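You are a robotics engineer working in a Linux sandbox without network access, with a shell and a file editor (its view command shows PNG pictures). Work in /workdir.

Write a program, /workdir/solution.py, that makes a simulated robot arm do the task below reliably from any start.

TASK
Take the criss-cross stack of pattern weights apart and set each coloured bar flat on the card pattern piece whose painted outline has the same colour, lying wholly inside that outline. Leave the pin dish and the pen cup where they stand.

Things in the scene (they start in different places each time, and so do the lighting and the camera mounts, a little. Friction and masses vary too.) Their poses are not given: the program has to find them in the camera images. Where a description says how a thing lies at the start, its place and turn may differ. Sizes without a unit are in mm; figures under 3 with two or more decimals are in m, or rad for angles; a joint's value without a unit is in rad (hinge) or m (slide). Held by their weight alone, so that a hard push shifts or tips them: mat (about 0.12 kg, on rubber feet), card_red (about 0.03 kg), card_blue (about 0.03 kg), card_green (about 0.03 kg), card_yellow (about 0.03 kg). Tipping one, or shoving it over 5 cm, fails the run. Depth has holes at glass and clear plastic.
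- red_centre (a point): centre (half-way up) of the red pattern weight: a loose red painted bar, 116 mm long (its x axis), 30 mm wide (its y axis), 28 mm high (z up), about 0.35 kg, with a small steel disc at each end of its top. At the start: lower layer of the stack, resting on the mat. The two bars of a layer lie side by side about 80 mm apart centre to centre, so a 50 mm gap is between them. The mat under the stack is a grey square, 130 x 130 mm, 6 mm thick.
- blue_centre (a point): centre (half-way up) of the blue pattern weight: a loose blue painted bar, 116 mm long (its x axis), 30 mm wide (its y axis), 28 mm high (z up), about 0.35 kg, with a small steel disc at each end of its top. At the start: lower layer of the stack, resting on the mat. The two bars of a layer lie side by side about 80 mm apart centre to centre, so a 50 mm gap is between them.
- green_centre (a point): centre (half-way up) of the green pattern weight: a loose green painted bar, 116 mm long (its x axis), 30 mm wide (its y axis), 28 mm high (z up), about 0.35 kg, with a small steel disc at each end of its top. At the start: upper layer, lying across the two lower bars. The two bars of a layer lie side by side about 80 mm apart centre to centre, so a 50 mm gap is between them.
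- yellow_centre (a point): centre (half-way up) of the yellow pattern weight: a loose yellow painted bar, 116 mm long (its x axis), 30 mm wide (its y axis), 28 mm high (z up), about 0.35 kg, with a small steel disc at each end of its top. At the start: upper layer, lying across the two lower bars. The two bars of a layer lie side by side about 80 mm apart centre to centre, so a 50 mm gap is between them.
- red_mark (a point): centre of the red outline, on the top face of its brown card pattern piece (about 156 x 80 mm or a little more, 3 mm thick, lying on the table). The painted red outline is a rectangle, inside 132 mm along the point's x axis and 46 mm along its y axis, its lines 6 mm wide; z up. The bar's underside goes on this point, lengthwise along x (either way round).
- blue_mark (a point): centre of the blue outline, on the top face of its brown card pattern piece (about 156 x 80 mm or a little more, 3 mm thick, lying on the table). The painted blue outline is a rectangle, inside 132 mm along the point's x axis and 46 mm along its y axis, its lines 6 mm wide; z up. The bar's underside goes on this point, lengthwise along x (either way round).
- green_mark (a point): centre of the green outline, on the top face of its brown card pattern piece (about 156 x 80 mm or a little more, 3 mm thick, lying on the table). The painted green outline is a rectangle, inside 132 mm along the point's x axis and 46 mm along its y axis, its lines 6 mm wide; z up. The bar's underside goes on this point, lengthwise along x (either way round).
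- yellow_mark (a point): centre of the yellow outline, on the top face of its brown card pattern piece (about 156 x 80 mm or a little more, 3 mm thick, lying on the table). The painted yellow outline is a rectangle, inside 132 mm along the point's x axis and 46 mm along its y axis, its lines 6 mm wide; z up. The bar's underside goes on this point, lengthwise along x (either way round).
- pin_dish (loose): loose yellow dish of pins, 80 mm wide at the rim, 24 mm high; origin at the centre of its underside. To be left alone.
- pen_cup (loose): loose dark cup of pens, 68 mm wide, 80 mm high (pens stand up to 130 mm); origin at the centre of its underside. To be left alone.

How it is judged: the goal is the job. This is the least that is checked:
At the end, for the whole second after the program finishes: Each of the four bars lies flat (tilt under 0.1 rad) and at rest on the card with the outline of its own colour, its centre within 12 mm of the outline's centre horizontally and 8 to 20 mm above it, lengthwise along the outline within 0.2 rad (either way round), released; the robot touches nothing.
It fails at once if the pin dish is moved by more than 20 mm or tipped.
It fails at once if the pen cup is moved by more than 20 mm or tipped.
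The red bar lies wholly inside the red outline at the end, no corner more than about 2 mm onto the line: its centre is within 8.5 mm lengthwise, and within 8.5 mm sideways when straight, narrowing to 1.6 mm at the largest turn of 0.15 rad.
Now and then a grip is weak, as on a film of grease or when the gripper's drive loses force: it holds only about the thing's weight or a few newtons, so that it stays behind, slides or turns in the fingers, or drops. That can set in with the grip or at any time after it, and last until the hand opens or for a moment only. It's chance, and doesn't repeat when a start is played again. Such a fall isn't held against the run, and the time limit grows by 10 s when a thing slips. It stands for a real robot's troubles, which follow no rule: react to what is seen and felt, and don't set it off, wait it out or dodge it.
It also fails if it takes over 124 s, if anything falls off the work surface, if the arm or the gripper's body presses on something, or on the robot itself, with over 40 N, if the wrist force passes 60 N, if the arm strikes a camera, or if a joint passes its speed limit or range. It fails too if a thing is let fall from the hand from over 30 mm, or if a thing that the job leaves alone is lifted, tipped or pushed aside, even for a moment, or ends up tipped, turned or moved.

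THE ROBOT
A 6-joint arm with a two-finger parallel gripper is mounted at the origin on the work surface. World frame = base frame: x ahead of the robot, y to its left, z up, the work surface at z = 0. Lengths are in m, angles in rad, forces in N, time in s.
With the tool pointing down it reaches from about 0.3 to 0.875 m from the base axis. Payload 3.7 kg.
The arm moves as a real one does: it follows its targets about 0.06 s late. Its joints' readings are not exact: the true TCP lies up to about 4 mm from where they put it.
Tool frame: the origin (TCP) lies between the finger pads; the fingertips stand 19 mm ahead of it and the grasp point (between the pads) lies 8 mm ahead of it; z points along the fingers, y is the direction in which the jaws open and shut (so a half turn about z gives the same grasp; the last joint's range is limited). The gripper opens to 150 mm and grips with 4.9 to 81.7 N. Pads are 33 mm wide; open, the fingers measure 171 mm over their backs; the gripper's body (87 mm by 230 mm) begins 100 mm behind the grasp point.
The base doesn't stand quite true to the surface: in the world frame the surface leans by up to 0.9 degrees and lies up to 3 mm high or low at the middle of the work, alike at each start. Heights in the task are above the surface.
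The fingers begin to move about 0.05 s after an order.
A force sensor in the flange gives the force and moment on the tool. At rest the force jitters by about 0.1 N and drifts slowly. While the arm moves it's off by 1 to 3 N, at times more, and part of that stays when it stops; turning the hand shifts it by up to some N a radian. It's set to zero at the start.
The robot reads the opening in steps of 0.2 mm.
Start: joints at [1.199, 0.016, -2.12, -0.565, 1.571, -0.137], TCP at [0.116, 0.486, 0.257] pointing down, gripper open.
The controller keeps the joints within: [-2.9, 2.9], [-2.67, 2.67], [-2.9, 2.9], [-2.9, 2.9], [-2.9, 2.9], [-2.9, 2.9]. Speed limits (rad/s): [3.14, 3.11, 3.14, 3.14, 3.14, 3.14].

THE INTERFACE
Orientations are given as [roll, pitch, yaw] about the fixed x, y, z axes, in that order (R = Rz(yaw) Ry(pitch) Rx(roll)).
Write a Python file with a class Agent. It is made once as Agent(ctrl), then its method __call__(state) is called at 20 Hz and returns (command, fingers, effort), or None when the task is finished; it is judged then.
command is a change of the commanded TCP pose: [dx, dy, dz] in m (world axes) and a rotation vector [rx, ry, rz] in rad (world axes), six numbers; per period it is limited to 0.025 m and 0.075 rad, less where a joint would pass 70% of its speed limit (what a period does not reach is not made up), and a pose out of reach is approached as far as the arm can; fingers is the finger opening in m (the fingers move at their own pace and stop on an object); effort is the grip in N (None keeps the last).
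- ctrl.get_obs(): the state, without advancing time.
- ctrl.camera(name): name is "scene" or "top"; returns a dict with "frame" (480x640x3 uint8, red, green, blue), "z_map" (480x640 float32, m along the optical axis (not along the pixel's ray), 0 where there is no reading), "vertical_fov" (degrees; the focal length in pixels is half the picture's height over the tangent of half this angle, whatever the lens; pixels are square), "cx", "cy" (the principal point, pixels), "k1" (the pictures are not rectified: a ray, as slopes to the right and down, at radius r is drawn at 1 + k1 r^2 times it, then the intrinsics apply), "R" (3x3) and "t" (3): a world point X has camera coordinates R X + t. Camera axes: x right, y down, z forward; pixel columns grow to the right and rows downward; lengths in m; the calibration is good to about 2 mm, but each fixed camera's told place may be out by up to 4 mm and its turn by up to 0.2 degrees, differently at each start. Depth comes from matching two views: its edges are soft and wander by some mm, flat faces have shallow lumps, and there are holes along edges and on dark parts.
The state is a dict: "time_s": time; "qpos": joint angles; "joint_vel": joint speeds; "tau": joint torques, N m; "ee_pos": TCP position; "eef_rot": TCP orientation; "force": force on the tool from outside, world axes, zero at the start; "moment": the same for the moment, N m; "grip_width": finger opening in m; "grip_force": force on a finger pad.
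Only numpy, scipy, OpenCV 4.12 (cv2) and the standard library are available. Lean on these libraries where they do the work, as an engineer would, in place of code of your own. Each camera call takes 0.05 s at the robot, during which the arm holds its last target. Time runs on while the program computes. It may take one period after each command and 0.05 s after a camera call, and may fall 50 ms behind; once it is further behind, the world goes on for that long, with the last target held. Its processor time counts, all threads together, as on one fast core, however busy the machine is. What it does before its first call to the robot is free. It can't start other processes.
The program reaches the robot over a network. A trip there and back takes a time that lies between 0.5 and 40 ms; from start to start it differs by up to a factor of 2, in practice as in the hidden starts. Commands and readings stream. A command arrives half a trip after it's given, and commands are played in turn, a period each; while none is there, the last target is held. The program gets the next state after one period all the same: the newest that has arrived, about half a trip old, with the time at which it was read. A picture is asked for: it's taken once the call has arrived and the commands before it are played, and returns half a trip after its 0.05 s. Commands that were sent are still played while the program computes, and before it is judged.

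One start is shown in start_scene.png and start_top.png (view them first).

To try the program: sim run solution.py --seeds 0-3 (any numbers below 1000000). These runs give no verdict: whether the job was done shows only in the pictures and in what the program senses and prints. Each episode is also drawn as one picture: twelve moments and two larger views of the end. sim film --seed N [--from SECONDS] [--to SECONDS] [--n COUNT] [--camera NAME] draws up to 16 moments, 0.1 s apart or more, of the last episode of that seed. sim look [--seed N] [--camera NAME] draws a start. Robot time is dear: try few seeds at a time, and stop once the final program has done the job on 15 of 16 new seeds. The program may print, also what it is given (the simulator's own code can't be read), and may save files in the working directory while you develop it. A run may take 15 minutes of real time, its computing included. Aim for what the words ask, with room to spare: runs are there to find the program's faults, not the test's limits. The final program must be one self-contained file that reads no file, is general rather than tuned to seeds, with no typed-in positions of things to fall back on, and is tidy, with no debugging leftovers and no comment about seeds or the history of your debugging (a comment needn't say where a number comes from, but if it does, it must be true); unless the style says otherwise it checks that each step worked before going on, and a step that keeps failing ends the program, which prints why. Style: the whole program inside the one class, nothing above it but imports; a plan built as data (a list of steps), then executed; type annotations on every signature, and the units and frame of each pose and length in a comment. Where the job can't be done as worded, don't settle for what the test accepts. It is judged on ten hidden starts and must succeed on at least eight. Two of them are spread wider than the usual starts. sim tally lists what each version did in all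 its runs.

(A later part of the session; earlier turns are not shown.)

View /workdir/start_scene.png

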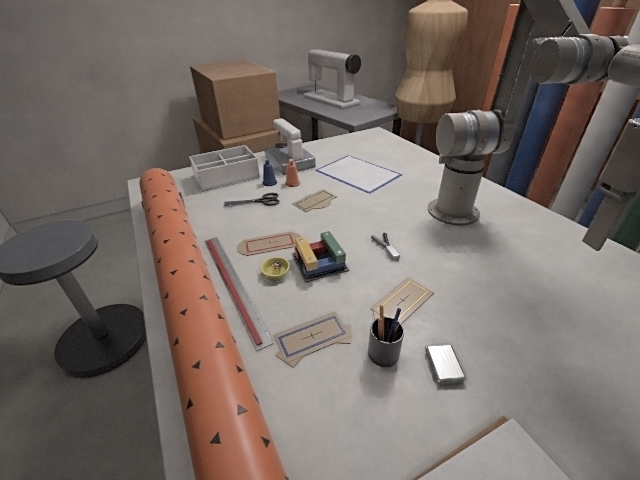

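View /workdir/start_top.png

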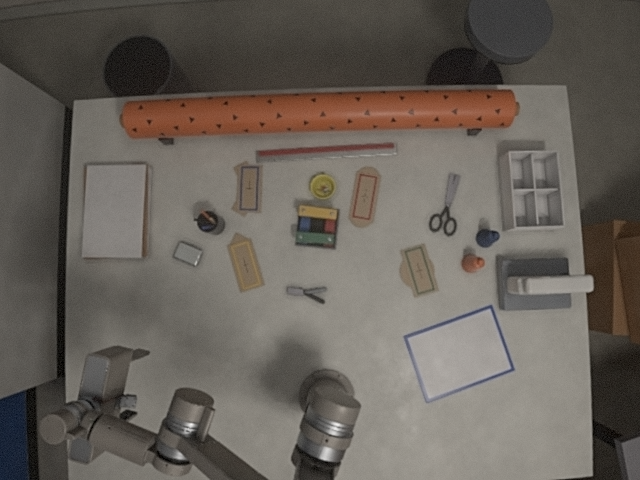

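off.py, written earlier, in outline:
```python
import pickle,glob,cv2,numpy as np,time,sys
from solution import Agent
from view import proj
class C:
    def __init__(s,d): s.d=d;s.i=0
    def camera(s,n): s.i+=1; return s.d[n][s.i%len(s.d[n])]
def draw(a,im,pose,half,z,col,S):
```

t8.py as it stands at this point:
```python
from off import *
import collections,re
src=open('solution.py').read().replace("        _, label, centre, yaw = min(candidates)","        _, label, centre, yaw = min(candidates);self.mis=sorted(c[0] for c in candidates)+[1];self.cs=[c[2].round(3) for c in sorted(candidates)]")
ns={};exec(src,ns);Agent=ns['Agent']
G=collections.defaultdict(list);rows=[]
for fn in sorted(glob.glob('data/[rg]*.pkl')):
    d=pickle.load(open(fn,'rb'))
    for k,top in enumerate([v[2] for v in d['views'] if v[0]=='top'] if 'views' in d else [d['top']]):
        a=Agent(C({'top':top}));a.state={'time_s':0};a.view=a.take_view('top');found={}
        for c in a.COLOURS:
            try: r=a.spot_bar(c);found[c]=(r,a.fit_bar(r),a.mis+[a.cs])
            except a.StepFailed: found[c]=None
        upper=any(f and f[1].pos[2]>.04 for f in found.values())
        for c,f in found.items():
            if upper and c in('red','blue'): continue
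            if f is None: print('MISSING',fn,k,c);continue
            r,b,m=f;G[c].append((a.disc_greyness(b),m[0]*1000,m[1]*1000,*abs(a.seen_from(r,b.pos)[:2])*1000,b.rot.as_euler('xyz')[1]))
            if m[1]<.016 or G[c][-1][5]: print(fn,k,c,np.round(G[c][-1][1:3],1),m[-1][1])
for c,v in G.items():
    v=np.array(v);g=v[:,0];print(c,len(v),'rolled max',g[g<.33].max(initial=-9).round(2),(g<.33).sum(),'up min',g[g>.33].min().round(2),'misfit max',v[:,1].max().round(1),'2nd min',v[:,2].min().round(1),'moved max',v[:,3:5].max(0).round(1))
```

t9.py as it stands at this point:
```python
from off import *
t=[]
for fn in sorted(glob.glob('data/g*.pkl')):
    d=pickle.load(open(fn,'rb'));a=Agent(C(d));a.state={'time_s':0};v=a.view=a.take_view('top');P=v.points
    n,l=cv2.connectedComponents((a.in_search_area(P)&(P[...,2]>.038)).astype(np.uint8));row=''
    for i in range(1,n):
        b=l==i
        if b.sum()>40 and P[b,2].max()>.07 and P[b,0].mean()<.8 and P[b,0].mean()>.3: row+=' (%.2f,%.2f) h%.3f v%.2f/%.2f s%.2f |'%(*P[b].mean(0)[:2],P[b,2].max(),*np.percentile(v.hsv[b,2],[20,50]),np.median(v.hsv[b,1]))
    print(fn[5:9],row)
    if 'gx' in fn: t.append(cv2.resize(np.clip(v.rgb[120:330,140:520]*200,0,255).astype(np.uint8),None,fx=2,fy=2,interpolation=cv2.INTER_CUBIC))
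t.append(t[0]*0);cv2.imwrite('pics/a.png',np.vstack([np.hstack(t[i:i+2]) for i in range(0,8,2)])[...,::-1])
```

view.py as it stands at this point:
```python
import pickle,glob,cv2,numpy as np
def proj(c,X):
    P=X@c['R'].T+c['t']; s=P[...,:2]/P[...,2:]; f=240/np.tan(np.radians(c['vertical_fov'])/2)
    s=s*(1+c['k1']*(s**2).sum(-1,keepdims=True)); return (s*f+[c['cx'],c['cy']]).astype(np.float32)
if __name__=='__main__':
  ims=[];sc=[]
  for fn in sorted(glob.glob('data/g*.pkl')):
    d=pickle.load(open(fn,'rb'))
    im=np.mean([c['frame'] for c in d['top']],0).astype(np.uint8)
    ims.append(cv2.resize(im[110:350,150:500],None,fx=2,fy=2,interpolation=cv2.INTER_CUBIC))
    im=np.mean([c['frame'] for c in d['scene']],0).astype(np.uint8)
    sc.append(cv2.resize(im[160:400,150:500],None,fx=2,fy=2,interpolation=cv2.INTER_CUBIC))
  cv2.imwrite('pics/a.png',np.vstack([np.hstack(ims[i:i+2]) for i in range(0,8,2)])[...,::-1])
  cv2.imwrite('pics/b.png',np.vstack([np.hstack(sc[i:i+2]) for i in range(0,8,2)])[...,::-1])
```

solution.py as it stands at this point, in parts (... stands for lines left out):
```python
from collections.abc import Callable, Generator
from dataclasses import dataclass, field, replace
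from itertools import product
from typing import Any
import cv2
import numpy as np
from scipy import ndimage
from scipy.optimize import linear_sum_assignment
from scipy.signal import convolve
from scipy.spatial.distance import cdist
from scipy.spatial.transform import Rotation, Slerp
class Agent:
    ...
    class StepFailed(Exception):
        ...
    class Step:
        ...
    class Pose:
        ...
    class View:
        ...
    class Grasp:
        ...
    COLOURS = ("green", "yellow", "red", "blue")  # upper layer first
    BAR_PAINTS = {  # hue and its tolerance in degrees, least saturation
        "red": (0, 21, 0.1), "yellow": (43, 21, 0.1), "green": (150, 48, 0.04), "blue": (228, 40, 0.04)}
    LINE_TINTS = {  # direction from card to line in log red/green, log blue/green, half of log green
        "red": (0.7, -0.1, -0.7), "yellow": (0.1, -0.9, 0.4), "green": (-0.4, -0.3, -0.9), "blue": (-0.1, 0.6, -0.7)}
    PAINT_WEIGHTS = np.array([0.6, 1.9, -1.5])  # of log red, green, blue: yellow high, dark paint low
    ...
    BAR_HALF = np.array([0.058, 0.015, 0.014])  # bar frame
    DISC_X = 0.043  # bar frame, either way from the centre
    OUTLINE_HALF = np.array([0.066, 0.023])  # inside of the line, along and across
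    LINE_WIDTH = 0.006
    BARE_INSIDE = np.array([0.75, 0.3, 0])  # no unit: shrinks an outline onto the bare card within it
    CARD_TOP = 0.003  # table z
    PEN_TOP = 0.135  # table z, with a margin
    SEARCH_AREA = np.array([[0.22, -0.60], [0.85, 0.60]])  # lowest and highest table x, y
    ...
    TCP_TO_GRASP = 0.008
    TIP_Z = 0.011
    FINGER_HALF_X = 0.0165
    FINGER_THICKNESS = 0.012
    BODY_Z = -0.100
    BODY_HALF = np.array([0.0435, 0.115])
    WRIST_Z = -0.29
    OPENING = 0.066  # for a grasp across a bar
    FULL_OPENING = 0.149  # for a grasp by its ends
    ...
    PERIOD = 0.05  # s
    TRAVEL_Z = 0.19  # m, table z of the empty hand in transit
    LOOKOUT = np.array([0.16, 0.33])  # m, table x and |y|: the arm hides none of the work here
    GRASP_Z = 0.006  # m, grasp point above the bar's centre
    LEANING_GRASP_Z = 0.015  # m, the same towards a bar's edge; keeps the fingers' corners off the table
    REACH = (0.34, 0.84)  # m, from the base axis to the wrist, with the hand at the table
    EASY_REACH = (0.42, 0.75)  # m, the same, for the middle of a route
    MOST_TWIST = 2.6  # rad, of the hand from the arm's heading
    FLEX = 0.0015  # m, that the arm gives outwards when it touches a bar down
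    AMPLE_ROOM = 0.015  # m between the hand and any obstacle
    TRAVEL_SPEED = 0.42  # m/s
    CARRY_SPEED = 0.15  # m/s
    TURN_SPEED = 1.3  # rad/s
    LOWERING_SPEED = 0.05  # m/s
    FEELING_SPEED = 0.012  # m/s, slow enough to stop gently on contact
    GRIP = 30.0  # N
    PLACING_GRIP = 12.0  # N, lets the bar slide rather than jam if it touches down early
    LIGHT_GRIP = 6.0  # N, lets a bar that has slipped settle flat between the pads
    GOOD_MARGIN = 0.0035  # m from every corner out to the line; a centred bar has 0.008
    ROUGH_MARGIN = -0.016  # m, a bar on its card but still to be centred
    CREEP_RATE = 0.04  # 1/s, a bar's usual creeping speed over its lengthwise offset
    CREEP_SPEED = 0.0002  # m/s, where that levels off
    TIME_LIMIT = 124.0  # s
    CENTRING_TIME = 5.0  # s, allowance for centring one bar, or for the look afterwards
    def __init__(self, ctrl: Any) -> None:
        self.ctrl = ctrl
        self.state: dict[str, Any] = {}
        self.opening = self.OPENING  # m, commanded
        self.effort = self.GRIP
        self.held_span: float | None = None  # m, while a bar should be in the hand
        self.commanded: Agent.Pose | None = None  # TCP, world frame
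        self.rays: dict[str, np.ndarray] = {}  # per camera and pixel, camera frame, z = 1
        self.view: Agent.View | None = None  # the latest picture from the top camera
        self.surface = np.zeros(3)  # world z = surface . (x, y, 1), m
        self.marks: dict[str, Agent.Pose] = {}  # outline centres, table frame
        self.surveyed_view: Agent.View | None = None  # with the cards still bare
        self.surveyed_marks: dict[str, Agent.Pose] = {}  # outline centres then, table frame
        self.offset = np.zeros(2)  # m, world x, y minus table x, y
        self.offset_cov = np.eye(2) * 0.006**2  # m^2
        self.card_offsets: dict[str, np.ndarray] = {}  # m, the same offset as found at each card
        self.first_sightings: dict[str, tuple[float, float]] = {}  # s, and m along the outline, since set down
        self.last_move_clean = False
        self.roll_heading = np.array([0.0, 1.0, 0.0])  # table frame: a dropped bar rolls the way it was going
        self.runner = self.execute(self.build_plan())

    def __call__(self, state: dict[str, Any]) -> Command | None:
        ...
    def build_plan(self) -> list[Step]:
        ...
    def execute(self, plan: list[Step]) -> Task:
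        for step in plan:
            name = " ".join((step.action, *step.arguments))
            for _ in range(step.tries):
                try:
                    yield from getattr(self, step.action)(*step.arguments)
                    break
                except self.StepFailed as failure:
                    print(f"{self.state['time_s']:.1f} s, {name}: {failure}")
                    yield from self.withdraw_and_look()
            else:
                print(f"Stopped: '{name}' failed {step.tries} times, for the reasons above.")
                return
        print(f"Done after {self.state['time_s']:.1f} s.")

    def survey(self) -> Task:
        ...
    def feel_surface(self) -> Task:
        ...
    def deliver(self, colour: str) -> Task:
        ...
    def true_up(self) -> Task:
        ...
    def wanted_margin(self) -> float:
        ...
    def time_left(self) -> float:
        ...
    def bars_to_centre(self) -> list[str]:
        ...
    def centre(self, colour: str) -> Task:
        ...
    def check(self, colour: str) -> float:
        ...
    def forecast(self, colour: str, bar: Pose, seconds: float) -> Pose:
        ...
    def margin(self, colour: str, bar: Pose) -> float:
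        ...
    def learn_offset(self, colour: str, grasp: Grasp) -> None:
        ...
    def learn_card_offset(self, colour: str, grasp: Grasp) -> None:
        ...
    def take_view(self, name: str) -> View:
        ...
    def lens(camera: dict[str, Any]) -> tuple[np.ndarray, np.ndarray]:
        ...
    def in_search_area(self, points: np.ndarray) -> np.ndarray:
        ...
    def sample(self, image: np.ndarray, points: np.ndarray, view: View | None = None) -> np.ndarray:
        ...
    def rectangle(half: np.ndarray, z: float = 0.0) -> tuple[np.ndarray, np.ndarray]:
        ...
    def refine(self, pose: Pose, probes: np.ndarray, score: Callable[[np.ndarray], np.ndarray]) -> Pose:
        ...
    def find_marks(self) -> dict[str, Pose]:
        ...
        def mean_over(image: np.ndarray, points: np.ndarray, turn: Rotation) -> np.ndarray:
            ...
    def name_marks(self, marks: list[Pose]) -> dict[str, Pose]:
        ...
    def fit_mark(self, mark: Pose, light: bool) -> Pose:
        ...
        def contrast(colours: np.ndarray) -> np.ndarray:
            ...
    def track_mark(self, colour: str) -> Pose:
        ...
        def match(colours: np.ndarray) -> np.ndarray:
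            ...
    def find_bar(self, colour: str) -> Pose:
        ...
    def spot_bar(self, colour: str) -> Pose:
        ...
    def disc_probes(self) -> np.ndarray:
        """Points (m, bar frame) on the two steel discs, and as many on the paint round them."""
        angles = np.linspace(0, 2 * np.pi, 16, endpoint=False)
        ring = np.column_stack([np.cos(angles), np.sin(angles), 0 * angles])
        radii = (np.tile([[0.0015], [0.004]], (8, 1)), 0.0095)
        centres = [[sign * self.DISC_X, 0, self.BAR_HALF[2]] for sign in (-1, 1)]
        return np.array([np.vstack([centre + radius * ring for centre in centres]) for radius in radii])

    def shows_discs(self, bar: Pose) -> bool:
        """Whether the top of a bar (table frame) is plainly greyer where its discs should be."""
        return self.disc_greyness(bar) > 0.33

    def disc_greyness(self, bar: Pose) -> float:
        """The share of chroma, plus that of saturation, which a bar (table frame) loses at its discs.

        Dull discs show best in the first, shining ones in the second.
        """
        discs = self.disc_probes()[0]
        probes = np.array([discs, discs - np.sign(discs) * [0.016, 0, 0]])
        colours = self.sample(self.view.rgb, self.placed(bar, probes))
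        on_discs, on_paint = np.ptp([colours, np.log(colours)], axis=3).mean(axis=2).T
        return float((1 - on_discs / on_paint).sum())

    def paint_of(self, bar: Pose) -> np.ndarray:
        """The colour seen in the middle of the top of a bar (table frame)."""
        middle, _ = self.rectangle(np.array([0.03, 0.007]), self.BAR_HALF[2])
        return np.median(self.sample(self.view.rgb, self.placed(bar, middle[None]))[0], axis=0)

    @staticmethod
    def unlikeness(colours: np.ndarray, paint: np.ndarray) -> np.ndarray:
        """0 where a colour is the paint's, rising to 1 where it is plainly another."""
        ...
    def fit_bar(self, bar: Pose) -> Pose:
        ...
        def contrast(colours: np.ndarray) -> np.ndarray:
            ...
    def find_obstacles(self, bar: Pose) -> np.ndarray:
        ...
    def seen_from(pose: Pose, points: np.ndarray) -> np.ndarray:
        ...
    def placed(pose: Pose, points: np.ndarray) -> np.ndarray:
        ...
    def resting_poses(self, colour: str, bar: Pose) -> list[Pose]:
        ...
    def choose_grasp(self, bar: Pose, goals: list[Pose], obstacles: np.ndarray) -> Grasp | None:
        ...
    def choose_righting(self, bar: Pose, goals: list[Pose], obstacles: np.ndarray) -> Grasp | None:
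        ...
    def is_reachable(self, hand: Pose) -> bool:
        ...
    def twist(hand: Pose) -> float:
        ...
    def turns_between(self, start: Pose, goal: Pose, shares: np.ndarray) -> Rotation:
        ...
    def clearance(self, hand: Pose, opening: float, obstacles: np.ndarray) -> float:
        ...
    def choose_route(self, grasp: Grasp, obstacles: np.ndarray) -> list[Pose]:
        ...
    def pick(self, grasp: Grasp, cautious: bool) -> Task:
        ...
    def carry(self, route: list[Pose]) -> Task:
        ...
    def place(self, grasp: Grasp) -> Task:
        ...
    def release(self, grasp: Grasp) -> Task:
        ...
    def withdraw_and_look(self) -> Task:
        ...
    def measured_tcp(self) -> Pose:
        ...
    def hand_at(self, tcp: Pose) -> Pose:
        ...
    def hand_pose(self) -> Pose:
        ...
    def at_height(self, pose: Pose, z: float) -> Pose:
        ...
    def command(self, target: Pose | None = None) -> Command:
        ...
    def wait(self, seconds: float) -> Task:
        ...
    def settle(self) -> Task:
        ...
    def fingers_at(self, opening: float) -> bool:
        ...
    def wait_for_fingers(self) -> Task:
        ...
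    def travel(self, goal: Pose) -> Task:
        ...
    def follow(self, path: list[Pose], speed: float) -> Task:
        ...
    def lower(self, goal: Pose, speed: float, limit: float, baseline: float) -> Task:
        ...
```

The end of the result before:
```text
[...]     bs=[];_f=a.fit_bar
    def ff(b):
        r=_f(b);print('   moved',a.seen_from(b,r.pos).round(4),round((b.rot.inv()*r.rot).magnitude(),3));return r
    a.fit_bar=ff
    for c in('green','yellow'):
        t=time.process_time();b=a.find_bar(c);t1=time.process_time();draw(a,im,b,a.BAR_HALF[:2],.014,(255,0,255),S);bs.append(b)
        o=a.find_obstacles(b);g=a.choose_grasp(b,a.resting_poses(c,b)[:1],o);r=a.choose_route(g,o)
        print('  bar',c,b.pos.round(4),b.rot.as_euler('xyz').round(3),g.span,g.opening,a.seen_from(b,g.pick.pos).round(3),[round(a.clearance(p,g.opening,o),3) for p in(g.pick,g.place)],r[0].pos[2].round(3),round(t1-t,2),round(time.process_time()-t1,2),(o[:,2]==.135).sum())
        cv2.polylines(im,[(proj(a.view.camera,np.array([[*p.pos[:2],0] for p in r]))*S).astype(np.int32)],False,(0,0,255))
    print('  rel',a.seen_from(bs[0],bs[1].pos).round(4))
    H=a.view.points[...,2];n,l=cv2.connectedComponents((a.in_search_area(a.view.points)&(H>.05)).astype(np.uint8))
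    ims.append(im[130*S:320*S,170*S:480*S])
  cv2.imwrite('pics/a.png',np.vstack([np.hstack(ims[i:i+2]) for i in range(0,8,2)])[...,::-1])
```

```bash
cd /workdir; cat > t9.py <<'E'
from off import *
import collections
rows=[]
for fn in sorted(glob.glob('data/[rg]*.pkl')):
    d=pickle.load(open(fn,'rb'))
    for k,top in enumerate([v[2] for v in d['views'] if v[0]=='top'] if 'views' in d else [d['top']]):
        a=Agent(C({'top':top}));a.state={'time_s':0};a.view=a.take_view('top');found={}
        for c in a.COLOURS:
            try: found[c]=a.find_bar(c)
            except a.StepFailed: pass
        upper=any(f.pos[2]>.04 for f in found.values())
        for c,b in found.items():
            if upper and c in('red','blue'): continue
            g=np.dstack(np.meshgrid(np.arange(-70,70.1,1)/1000,np.arange(-24,24.1,1)/1000,[.014]))
            rows.append(dict(fn=fn,k=k,c=c,g=a.disc_greyness(b),patch=a.sample(a.view.rgb,a.placed(b,g))))
pickle.dump(rows,open('patches.pkl','wb'))
rows.sort(key=lambda r:r['g'])
print(len(rows),[(r['c'][0],round(r['g'],2)) for r in rows[:70]])
ims=[]
for r in rows[:60]:
    im=cv2.resize(np.clip(r['patch']*190,0,255).astype(np.uint8),None,fx=2,fy=2)
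    cv2.putText(im,'%.2f %s %d'%(r['g'],r['fn'][5:-4],r['k']),(0,12),0,.4,(0,0,0));ims.append(im)
cv2.imwrite('pics/a.png',np.vstack([np.hstack(ims[i:i+5]) for i in range(0,60,5)])[...,::-1])
E
python t9.py
```

View /workdir/pics/a.png

```text
440 [('r', -0.12), ('r', -0.11), ('y', -0.1), ('y', -0.09), ('y', -0.07), ('y', -0.07), ('y', -0.07), ('y', -0.06), ('y', -0.05), ('y', -0.05), ('y', -0.04), ('r', -0.02), ('y', -0.02), ('g', -0.02), ('r', -0.01), ('y', 0.0), ('r', 0.01), ('y', 0.02), ('g', 0.03), ('g', 0.03), ('g', 0.04), ('g', 0.04), ('b', 0.04), ('g', 0.05), ('b', 0.05), ('g', 0.06), ('b', 0.08), ('g', 0.09), ('g', 0.1), ('g', 0.15), ('g', 0.2), ('g', 0.2), ('y', 0.28), ('y', 0.28), ('y', 0.3), ('y', 0.51), ('y', 0.52), ('y', 0.52), ('y', 0.53), ('y', 0.53), ('y', 0.54), ('y', 0.54), ('g', 0.55), ('y', 0.55), ('y', 0.55), ('y', 0.55), ('y', 0.56), ('y', 0.56), ('g', 0.56), ('y', 0.57), ('y', 0.58), ('y', 0.61), ('g', 0.62), ('y', 0.62), ('y', 0.62), ('y', 0.64), ('y', 0.64), ('y', 0.64), ('g', 0.65), ('y', 0.65), ('y', 0.65), ('b', 0.66), ('y', 0.66), ('y', 0.67), ('y', 0.67), ('y', 0.67), ('y', 0.67), ('y', 0.68), ('g', 0.68), ('g', 0.68)]
```

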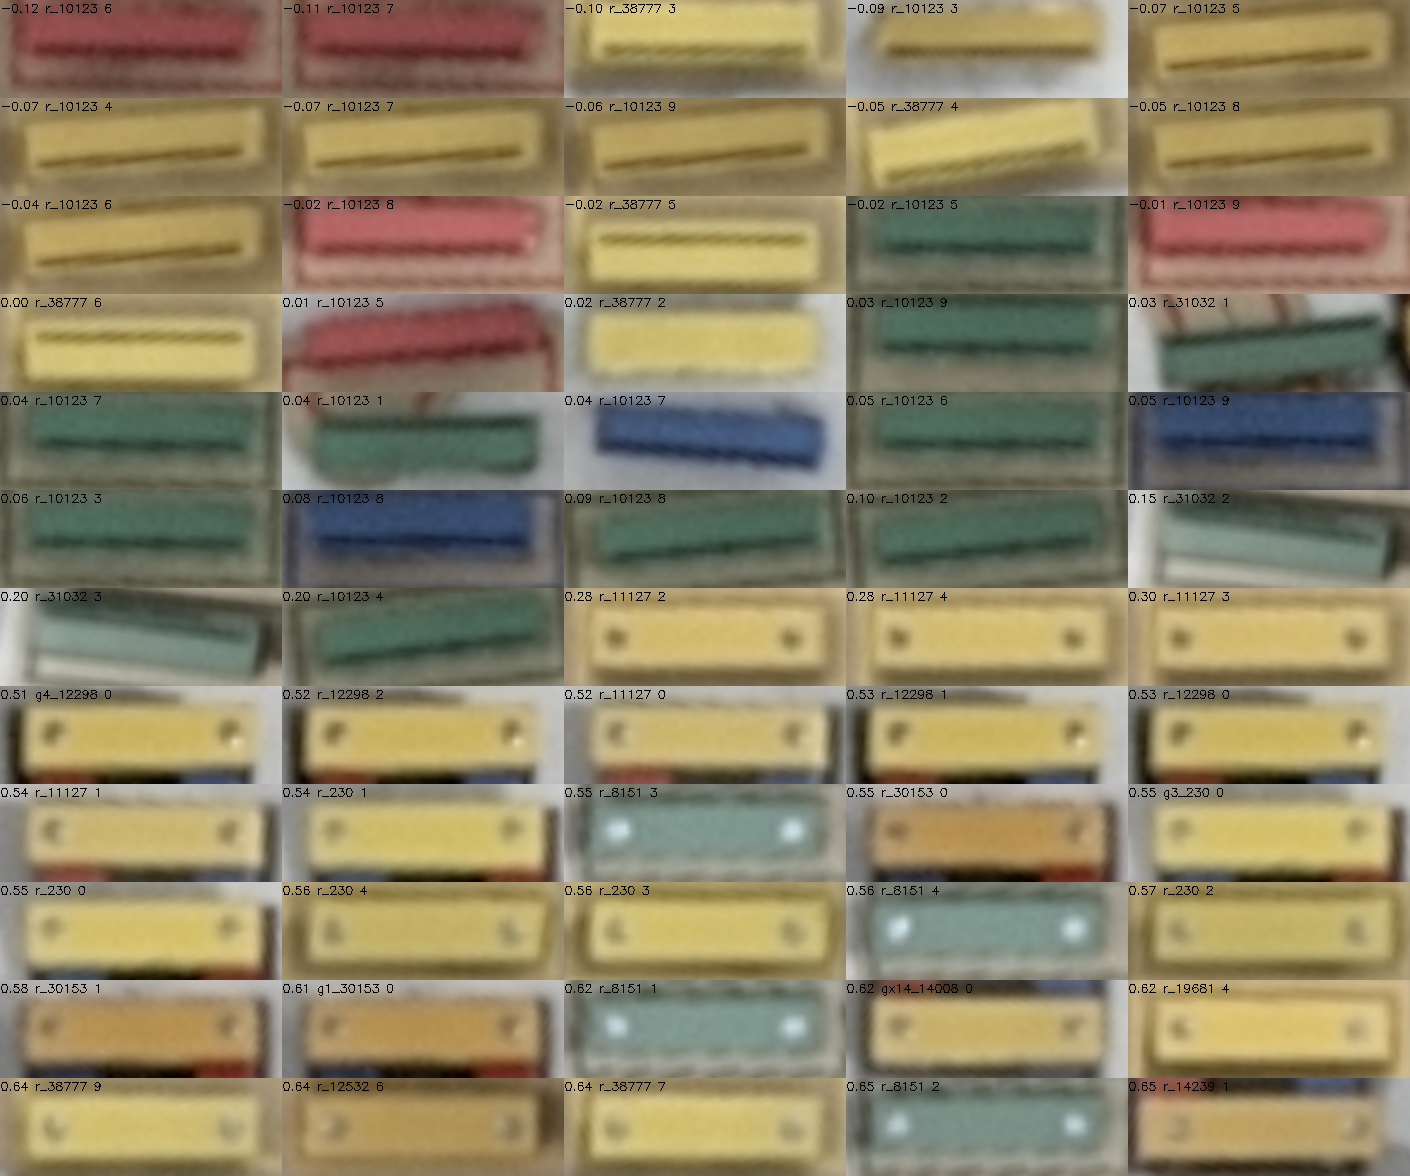

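```bash
cd /workdir; cat > t10.py <<'E'
import pickle,numpy as np,cv2
from solution import Agent
a=Agent(None);R=pickle.load(open('patches.pkl','rb'))
def smp(p,P): return cv2.remap(p,(P[...,0]*1000+70).astype('f'),(P[...,1]*1000+24).astype('f'),1)
discs=a.disc_probes()[0]
out=[]
for r in R:
    c=smp(r['patch'],np.array([discs,discs-np.sign(discs)*[.016,0,0]]))
    d=np.log(c[0]/c[1])
    con=np.linalg.norm(d,axis=1).reshape(2,-1).mean(1)
    # against both neighbours
    c2=smp(r['patch'],np.array([discs-np.sign(discs)*[.012,0,0],discs-np.sign(discs)*[.028,0,0]]))
    base=np.linalg.norm(np.log(c2[0]/c2[1]),axis=1).mean()
    out.append((r['g']<.25,r['g'],con.mean(),con.min(),base,con.mean()-base,r['g']+con.mean(),r['g']+con.min(),r['g']+con.mean()-base,r['g']+2*(con.mean()-base)))
o=np.array(out);rolled=o[:,0]>0
for i,n in enumerate('g mean min base mean-base g+mean g+min g+mean-base g+2(..)'.split(),1):
    print(n,'rolled',np.sort(o[rolled,i])[-4:].round(2),'up',np.sort(o[~rolled,i])[:6].round(2))
E
python t10.py
```

```text
g rolled [0.1  0.15 0.2  0.2 ] up [0.28 0.28 0.3  0.51 0.52 0.52]
mean rolled [0.18 0.19 0.2  0.21] up [0.18 0.18 0.18 0.18 0.18 0.19]
min rolled [0.12 0.13 0.14 0.16] up [0.15 0.16 0.16 0.17 0.17 0.17]
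base rolled [0.16 0.17 0.17 0.19] up [0.02 0.03 0.03 0.03 0.03 0.03]
mean-base rolled [0.05 0.06 0.09 0.1 ] up [0.12 0.12 0.13 0.13 0.13 0.13]
g+mean rolled [0.26 0.32 0.39 0.41] up [0.82 0.83 0.83 0.83 0.83 0.84]
g+min rolled [0.21 0.25 0.29 0.31] up [0.8  0.81 0.81 0.81 0.81 0.82]
g+mean-base rolled [0.12 0.14 0.23 0.29] up [0.75 0.76 0.77 0.77 0.77 0.78]
g+2(..) rolled [0.13 0.14 0.27 0.39] up [0.91 0.92 0.93 0.94 0.95 0.95]
```

```bash
cd /workdir; cp solution.py v_feeaf2.py; python - <<'E'
s=open('solution.py').read()
a=s.index("    def shows_discs(");b=s.index("    def paint_of(")
s=s[:a]+'''    def shows_discs(self, bar: Pose) -> bool:
        """Whether the discs show on top of a bar (table frame); a fainter sign will do while all has gone well."""
        return self.disc_strength(bar) > (0.55 if self.had_trouble else 0.32)

    def disc_strength(self, bar: Pose) -> float:
        """How much the top of a bar (table frame) stands out from its paint where the discs should be; no unit.

        The light makes steel dull, shining or dark, so this adds up the shares of chroma and of
        saturation that are lost there, and the contrast of the fainter disc.
        """
        discs = self.disc_probes()[0]
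        probes = np.array([discs, discs - np.sign(discs) * [0.016, 0, 0]])
        colours = self.sample(self.view.rgb, self.placed(bar, probes))
        on_discs, on_paint = np.ptp([colours, np.log(colours)], axis=3).mean(axis=2).T
        contrasts = np.linalg.norm(np.log(colours[0] / colours[1]), axis=1).reshape(2, -1).mean(axis=1)
        return float((1 - on_discs / on_paint).sum() + contrasts.min())

'''+s[b:]
s=s.replace("""        self.last_move_clean = False
        self.roll_heading""","""        self.last_move_clean = False
        self.had_trouble = False  # whether any step has failed so far
        self.roll_heading""")
s=s.replace("""{name}: {failure}")
""","""{name}: {failure}")
                    self.had_trouble = True
""")
open('solution.py','w').write(s)
E
diff v_feeaf2.py solution.py; awk 'length>120' solution.py; sed -i 's/disc_greyness/disc_strength/; s/\.33/.55/g' t8.py; python t8.py | tail -8; md5sum solution.py; sim run solution.py --seeds 414 | tail
```

```text
135a136
>         self.had_trouble = False  # whether any step has failed so far
160a162
>                     self.had_trouble = True
557,558c559,560
<         """Whether the top of a bar (table frame) is plainly greyer where its discs should be."""
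<         return self.disc_greyness(bar) > 0.33
---
>         """Whether the discs show on top of a bar (table frame); a fainter sign will do while all has gone well."""
>         return self.disc_strength(bar) > (0.55 if self.had_trouble else 0.32)
560,561c562,563
<     def disc_greyness(self, bar: Pose) -> float:
<         """The share of chroma, plus that of saturation, which a bar (table frame) loses at its discs.
---
>     def disc_strength(self, bar: Pose) -> float:
>         """How much the top of a bar (table frame) stands out from its paint where the discs should be; no unit.
563c565,566
<         Dull discs show best in the first, shining ones in the second.
---
>         The light makes steel dull, shining or dark, so this adds up the shares of chroma and of
>         saturation that are lost there, and the contrast of the fainter disc.
569c572,573
<         return float((1 - on_discs / on_paint).sum())
---
>         contrasts = np.linalg.norm(np.log(colours[0] / colours[1]), axis=1).reshape(2, -1).mean(axis=1)
>         return float((1 - on_discs / on_paint).sum() + contrasts.min())
green 139 rolled max 0.31 12 up min 1.07 misfit max 6.3 2nd min 30.4 moved max [6.7 6.7]
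yellow 139 rolled max 0.08 12 up min 0.81 misfit max 5.8 2nd min 20.2 moved max [6.6 7.2]
red 81 rolled max 0.08 5 up min 1.63 misfit max 6.2 2nd min 25.5 moved max [4.9 5.9]
blue 81 rolled max 0.22 3 up min 1.26 misfit max 6.8 2nd min 22.6 moved max [5.2 5.2]
0b69298034209e79dfa9fd19197b9a74  solution.py
seed 414: ran (55.82 s, 0.78 s of it while the program computed)
  peaks (forces smoothed over 0.04 s; joint_speed as a share of its limit): {'wrist_N': 12.69, 'joint_speed': 0.65}
  printed:
    Margins to the lines in mm: green 5.3, yellow 5.1, red 4.5, blue 5.8
    Done after 54.4 s.
seed 414 drawn, picture: /workdir/pics/film_109_414.png
1 run
```

```bash
cd /workdir; sim run solution.py --seeds 500-503
```

```text
seed 500: ran (73.24 s, 1.31 s of it while the program computed)
  peaks (forces smoothed over 0.04 s; joint_speed as a share of its limit): {'wrist_N': 11.32, 'joint_speed': 0.67}
  printed:
    Margins to the lines in mm: green 5.2, yellow 7.4, red 4.0, blue 5.7
    Done after 71.8 s.
seed 501: ran (68.15 s, 1.34 s of it while the program computed)
  peaks (forces smoothed over 0.04 s; joint_speed as a share of its limit): {'wrist_N': 16.15, 'joint_speed': 0.57}
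  printed:
    Margins to the lines in mm: green 7.4, yellow 6.7, red 4.2, blue 5.4
    Done after 66.7 s.
seed 502: ran (75.58 s, 1.48 s of it while the program computed)
  peaks (forces smoothed over 0.04 s; joint_speed as a share of its limit): {'wrist_N': 10.2, 'joint_speed': 0.49}
  printed:
    Margins to the lines in mm: green 6.7, yellow 7.3, red 6.4, blue 5.1
    Done after 74.2 s.
seed 503: ran (70.05 s, 1.45 s of it while the program computed)
  peaks (forces smoothed over 0.04 s; joint_speed as a share of its limit): {'wrist_N': 10.35, 'joint_speed': 0.65}
  printed:
    Margins to the lines in mm: green 6.6, yellow 6.6, red 6.2, blue 5.7
    Done after 68.7 s.
seed 500 drawn, picture: /workdir/pics/film_113_500.png
seed 501 drawn, picture: /workdir/pics/film_113_501.png
seed 502 drawn, picture: /workdir/pics/film_113_502.png
seed 503 drawn, picture: /workdir/pics/film_113_503.png
4 run
```

```bash
cd /workdir; sim run solution.py --seeds 504-509
```

View /workdir/pics/film_113_500.png

```text
seed 504: ran (65.2 s, 1.23 s of it while the program computed)
  peaks (forces smoothed over 0.04 s; joint_speed as a share of its limit): {'wrist_N': 10.81, 'joint_speed': 0.48}
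  printed:
    Margins to the lines in mm: green 5.6, yellow 4.9, red 6.0, blue 7.0
    Done after 63.8 s.
seed 505: ran (76.44 s, 1.63 s of it while the program computed)
  peaks (forces smoothed over 0.04 s; joint_speed as a share of its limit): {'wrist_N': 11.63, 'joint_speed': 0.65}
  printed:
    Margins to the lines in mm: green 6.3, yellow 6.7, red 6.4, blue 7.3
    Done after 75.0 s.
seed 506: ran (75.62 s, 1.39 s of it while the program computed)
  peaks (forces smoothed over 0.04 s; joint_speed as a share of its limit): {'wrist_N': 9.53, 'joint_speed': 0.59}
  printed:
    Margins to the lines in mm: green 6.9, yellow 7.2, red 6.1, blue 4.7
    Done after 74.2 s.
seed 507: ran (74.74 s, 1.32 s of it while the program computed)
  peaks (forces smoothed over 0.04 s; joint_speed as a share of its limit): {'wrist_N': 18.28, 'joint_speed': 0.56}
  printed:
    Margins to the lines in mm: green 6.7, yellow 6.9, red 3.6, blue 5.3
    Done after 73.3 s.
seed 508: ran (68.63 s, 1.24 s of it while the program computed)
  peaks (forces smoothed over 0.04 s; joint_speed as a share of its limit): {'wrist_N': 13.4, 'joint_speed': 0.62}
  printed:
    Margins to the lines in mm: green 6.0, yellow 6.9, red 3.7, blue 6.2
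    Done after 67.2 s.
seed 509: ran (74.95 s, 0.98 s of it while the program computed)
  peaks (forces smoothed over 0.04 s; joint_speed as a share of its limit): {'wrist_N': 13.89, 'joint_speed': 0.56}
  printed:
    Margins to the lines in mm: green 6.8, yellow 5.2, red 4.7, blue 4.6
    Done after 73.5 s.
seed 504 drawn, picture: /workdir/pics/film_119_504.png
seed 505 drawn, picture: /workdir/pics/film_119_505.png
seed 506 drawn, picture: /workdir/pics/film_119_506.png
seed 507 drawn, picture: /workdir/pics/film_119_507.png
seed 508 drawn, picture: /workdir/pics/film_119_508.png
seed 509 drawn, picture: /workdir/pics/film_119_509.png
6 run
```

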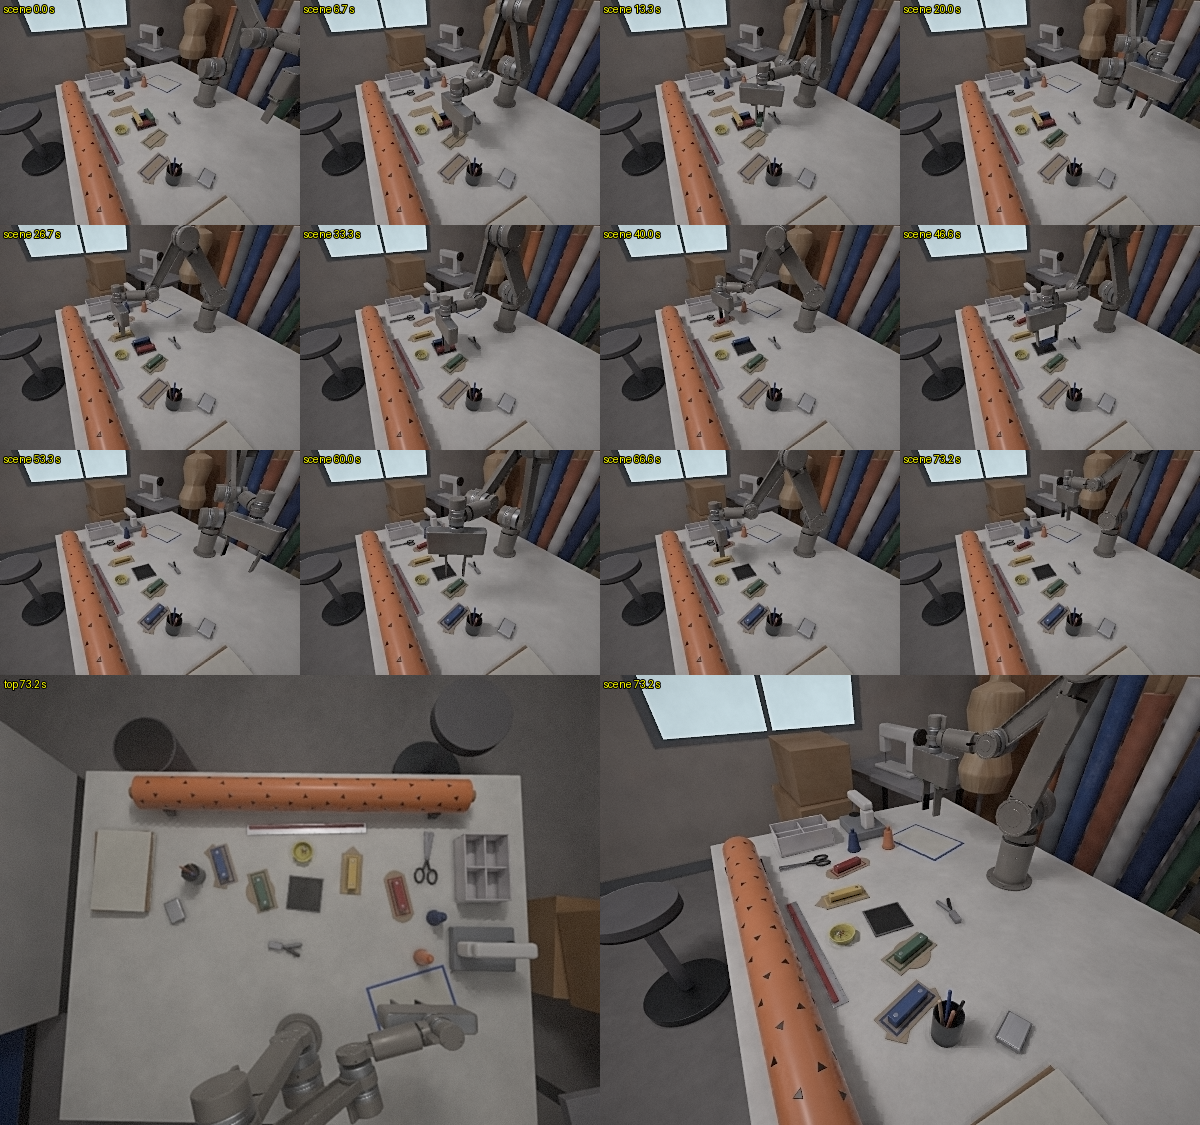

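```bash
cd /workdir; sim run solution.py --seeds 510-515
```

```text
seed 510: ran (73.43 s, 1.39 s of it while the program computed)
  peaks (forces smoothed over 0.04 s; joint_speed as a share of its limit): {'wrist_N': 15.85, 'joint_speed': 0.7}
  printed:
    Margins to the lines in mm: green 5.9, yellow 5.7, red 7.2, blue 4.1
    Done after 72.0 s.
seed 511: ran (73.48 s, 1.5 s of it while the program computed)
  peaks (forces smoothed over 0.04 s; joint_speed as a share of its limit): {'wrist_N': 24.27, 'joint_speed': 0.62}
  printed:
    Margins to the lines in mm: green 4.9, yellow 6.9, red 5.3, blue 6.3
    Done after 72.0 s.
seed 512: ran (65.43 s, 1.52 s of it while the program computed)
  peaks (forces smoothed over 0.04 s; joint_speed as a share of its limit): {'wrist_N': 11.02, 'joint_speed': 0.59}
  printed:
    Margins to the lines in mm: green 7.0, yellow 4.8, red 5.3, blue 6.8
    Done after 64.0 s.
seed 513: ran (75.43 s, 1.45 s of it while the program computed)
  peaks (forces smoothed over 0.04 s; joint_speed as a share of its limit): {'wrist_N': 13.54, 'joint_speed': 0.61}
  printed:
    Margins to the lines in mm: green 6.9, yellow 6.6, red 6.2, blue 5.2
    Done after 74.0 s.
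seed 514: ran (77.01 s, 1.62 s of it while the program computed)
  peaks (forces smoothed over 0.04 s; joint_speed as a share of its limit): {'wrist_N': 10.5, 'joint_speed': 0.6}
  printed:
    Margins to the lines in mm: green 7.5, yellow 5.0, red 6.2, blue 5.8
    Done after 75.5 s.
seed 515: ran (76.08 s, 1.31 s of it while the program computed)
  peaks (forces smoothed over 0.04 s; joint_speed as a share of its limit): {'wrist_N': 11.61, 'joint_speed': 0.65}
  printed:
    Margins to the lines in mm: green 7.4, yellow 7.0, red 5.3, blue 3.7
    Done after 74.6 s.
seed 510 drawn, picture: /workdir/pics/film_125_510.png
seed 511 drawn, picture: /workdir/pics/film_125_511.png
seed 512 drawn, picture: /workdir/pics/film_125_512.png
seed 513 drawn, picture: /workdir/pics/film_125_513.png
seed 514 drawn, picture: /workdir/pics/film_125_514.png
seed 515 drawn, picture: /workdir/pics/film_125_515.png
6 run
```

```bash
cd /workdir; python - <<'E'
import cv2,glob,numpy as np
T=[];D=[]
for s in range(500,516):
    im=cv2.imread(glob.glob(f'pics/film_*_{s}.png')[0])
    t=cv2.resize(im[675+140:675+300,150:460],None,fx=1.6,fy=1.6,interpolation=cv2.INTER_CUBIC);t=cv2.convertScaleAbs(t,alpha=170/t.mean());cv2.putText(t,str(s),(3,250),0,.6,(0,0,0),2);T.append(t)
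    a,b=im[0:225,0:300].astype('f'),im[450:675,900:1200].astype('f')
    d=np.clip(abs(cv2.GaussianBlur(a-b,(3,3),0)).max(2)*5,0,255)
    o=(b*.6);o[...,2]=np.maximum(o[...,2],d)
    o=cv2.resize(o[65:205,60:250].astype(np.uint8),None,fx=2.4,fy=2.4,interpolation=cv2.INTER_CUBIC);cv2.putText(o,str(s),(3,330),0,.6,(255,255,255),2);D.append(o)
cv2.imwrite('pics/a.png',np.vstack([np.hstack(T[i:i+4]) for i in range(0,16,4)]))
cv2.imwrite('pics/b.png',np.vstack([np.hstack(D[i:i+4]) for i in range(0,16,4)]))
E
sim tally | tail -25; md5sum solution.py
```

View /workdir/pics/a.png

View /workdir/pics/b.png

```text
versions 1-10: 32 runs
version 11, dbg.py: 1 runs, on seeds 12; peak wrist force 12 N, highest fall 3 mm, largest shift of a thing to be left alone 0 mm
version 12, solution.py: 4 runs, on seeds 100-103; peak wrist force 24 N, highest fall 0 mm, largest shift of a thing to be left alone 0 mm
version 13, dbg.py: 1 runs, on seeds 102; peak wrist force 25 N, highest fall 0 mm, largest shift of a thing to be left alone 6 mm
version 14, dbg.py: 2 runs, on seeds 2,102; peak wrist force 12 N, highest fall 18 mm, largest shift of a thing to be left alone 0 mm
version 15, solution.py: 8 runs, on seeds 200-207; peak wrist force 14 N, highest fall 0 mm, largest shift of a thing to be left alone 0 mm
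version 16, dbg.py: 3 runs, on seeds 204,206-207; peak wrist force 14 N, highest fall 0 mm, largest shift of a thing to be left alone 0 mm
version 17, solution.py: 3 runs, on seeds 204,206-207; peak wrist force 26 N, highest fall 0 mm, largest shift of a thing to be left alone 0 mm
version 18, dbg.py: 30 runs, on seeds 300-329; peak wrist force 0 N, highest fall 0 mm, largest shift of a thing to be left alone 0 mm
version 19, grab.py: 7 runs, on seeds 300,304,306,317-318,322,329; peak wrist force 0 N, highest fall 0 mm, largest shift of a thing to be left alone 0 mm
version 20, solution.py: 16 runs, on seeds 400-415; peak wrist force 17 N, highest fall 3 mm, largest shift of a thing to be left alone 0 mm
version 21, dbg.py: 1 runs, on seeds 414; peak wrist force 13 N, highest fall 0 mm, largest shift of a thing to be left alone 0 mm
version 22, solution.py as it stands: 17 runs, on seeds 414,500-515; peak wrist force 24 N, highest fall 0 mm, largest shift of a thing to be left alone 0 mm
0b69298034209e79dfa9fd19197b9a74  solution.py
```

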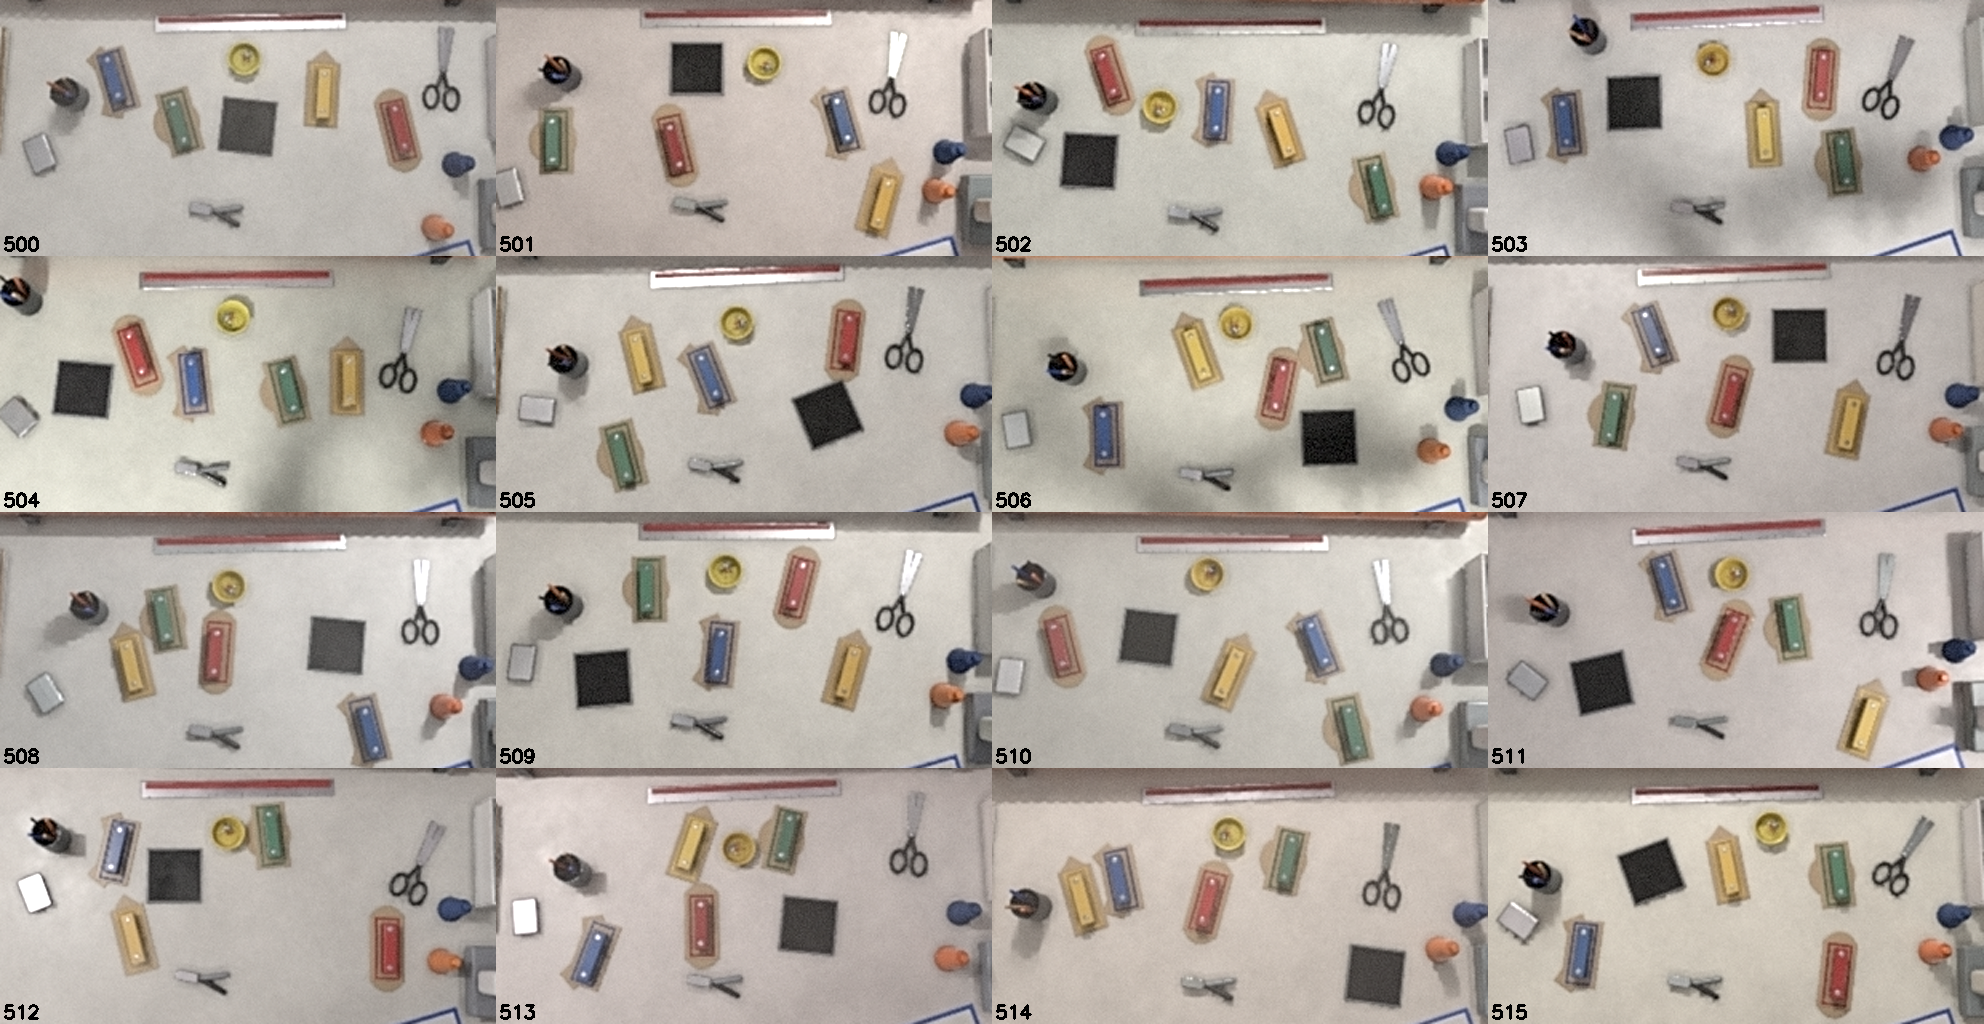

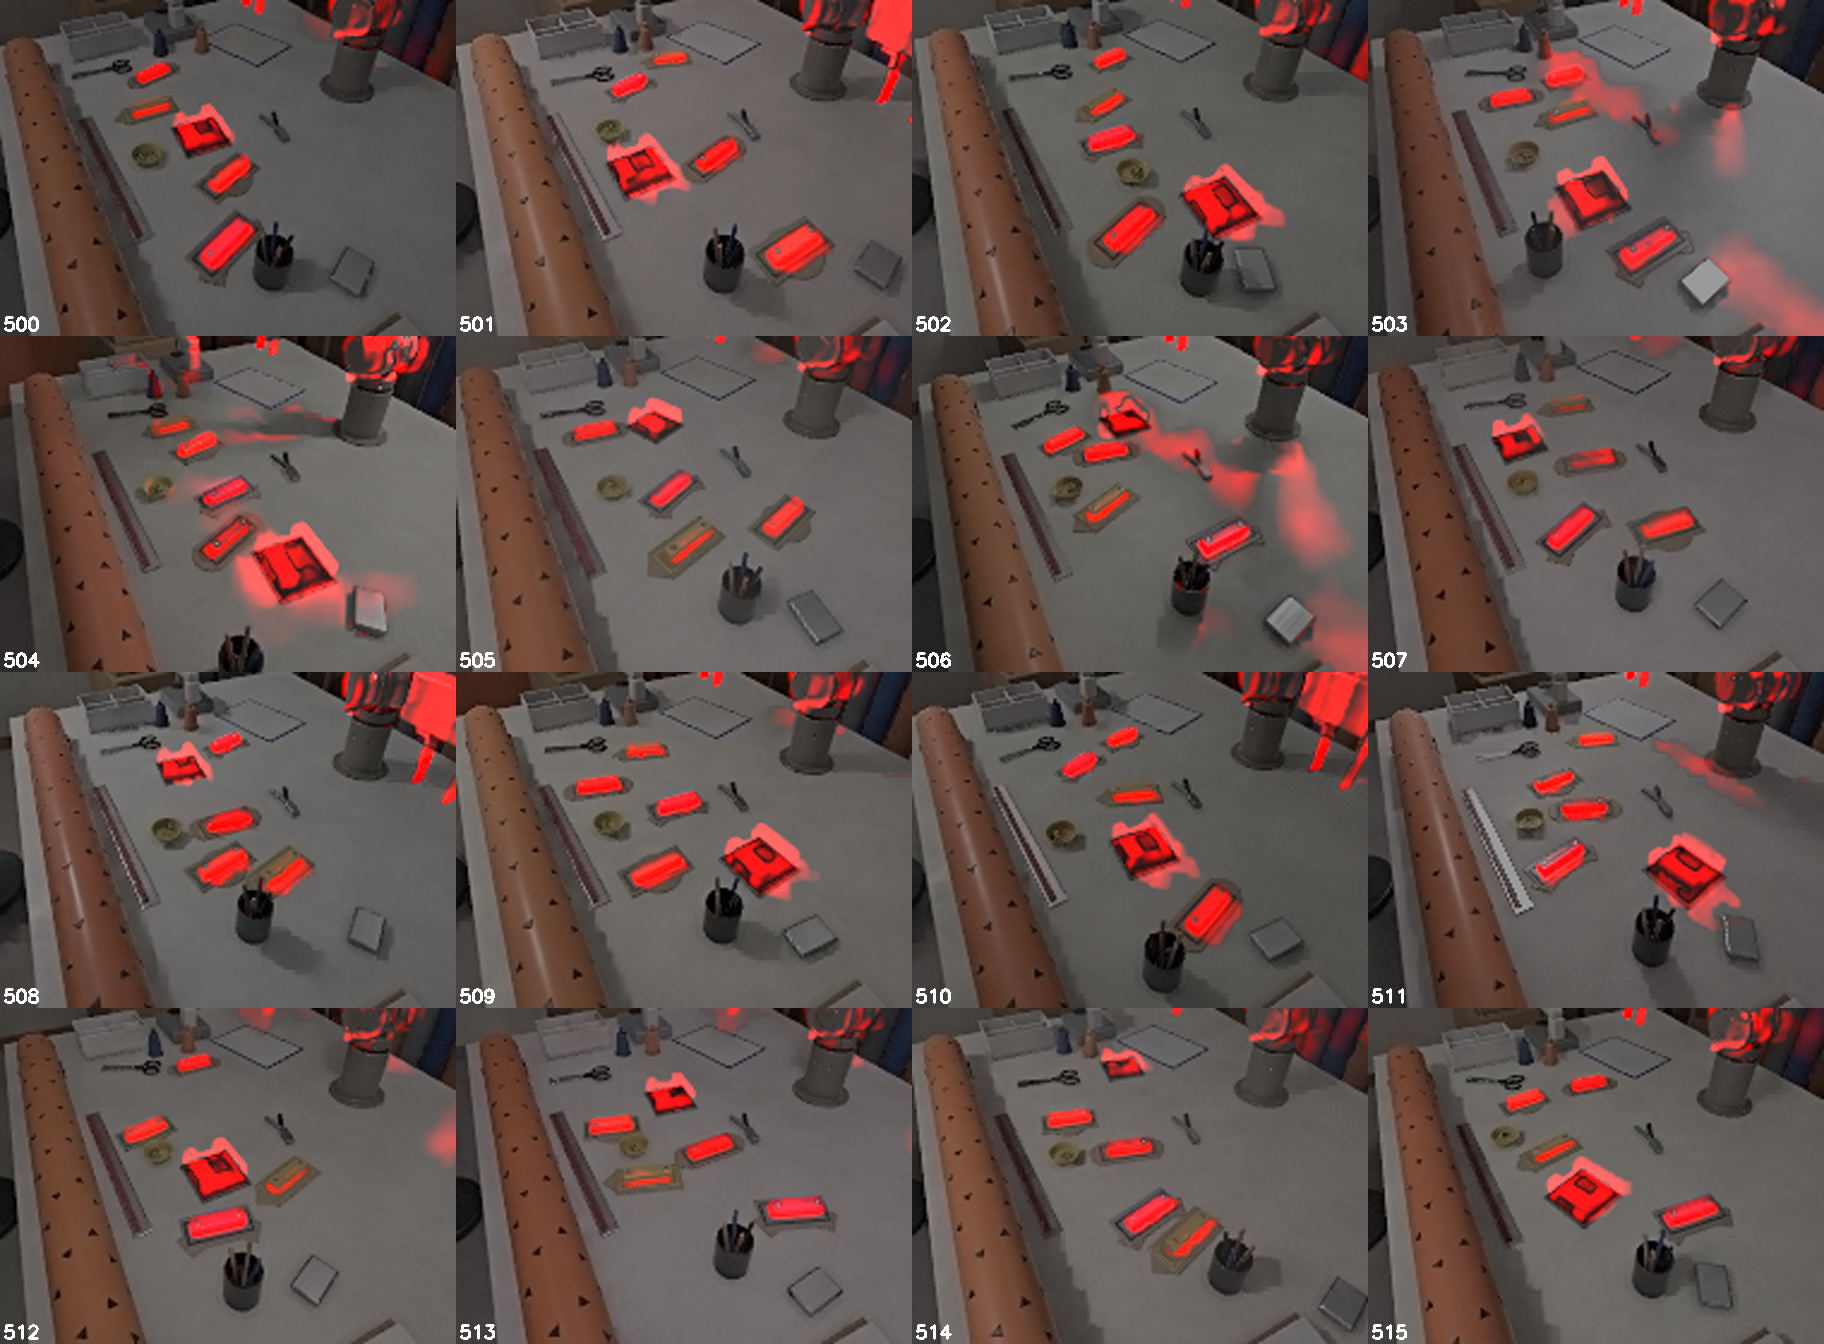

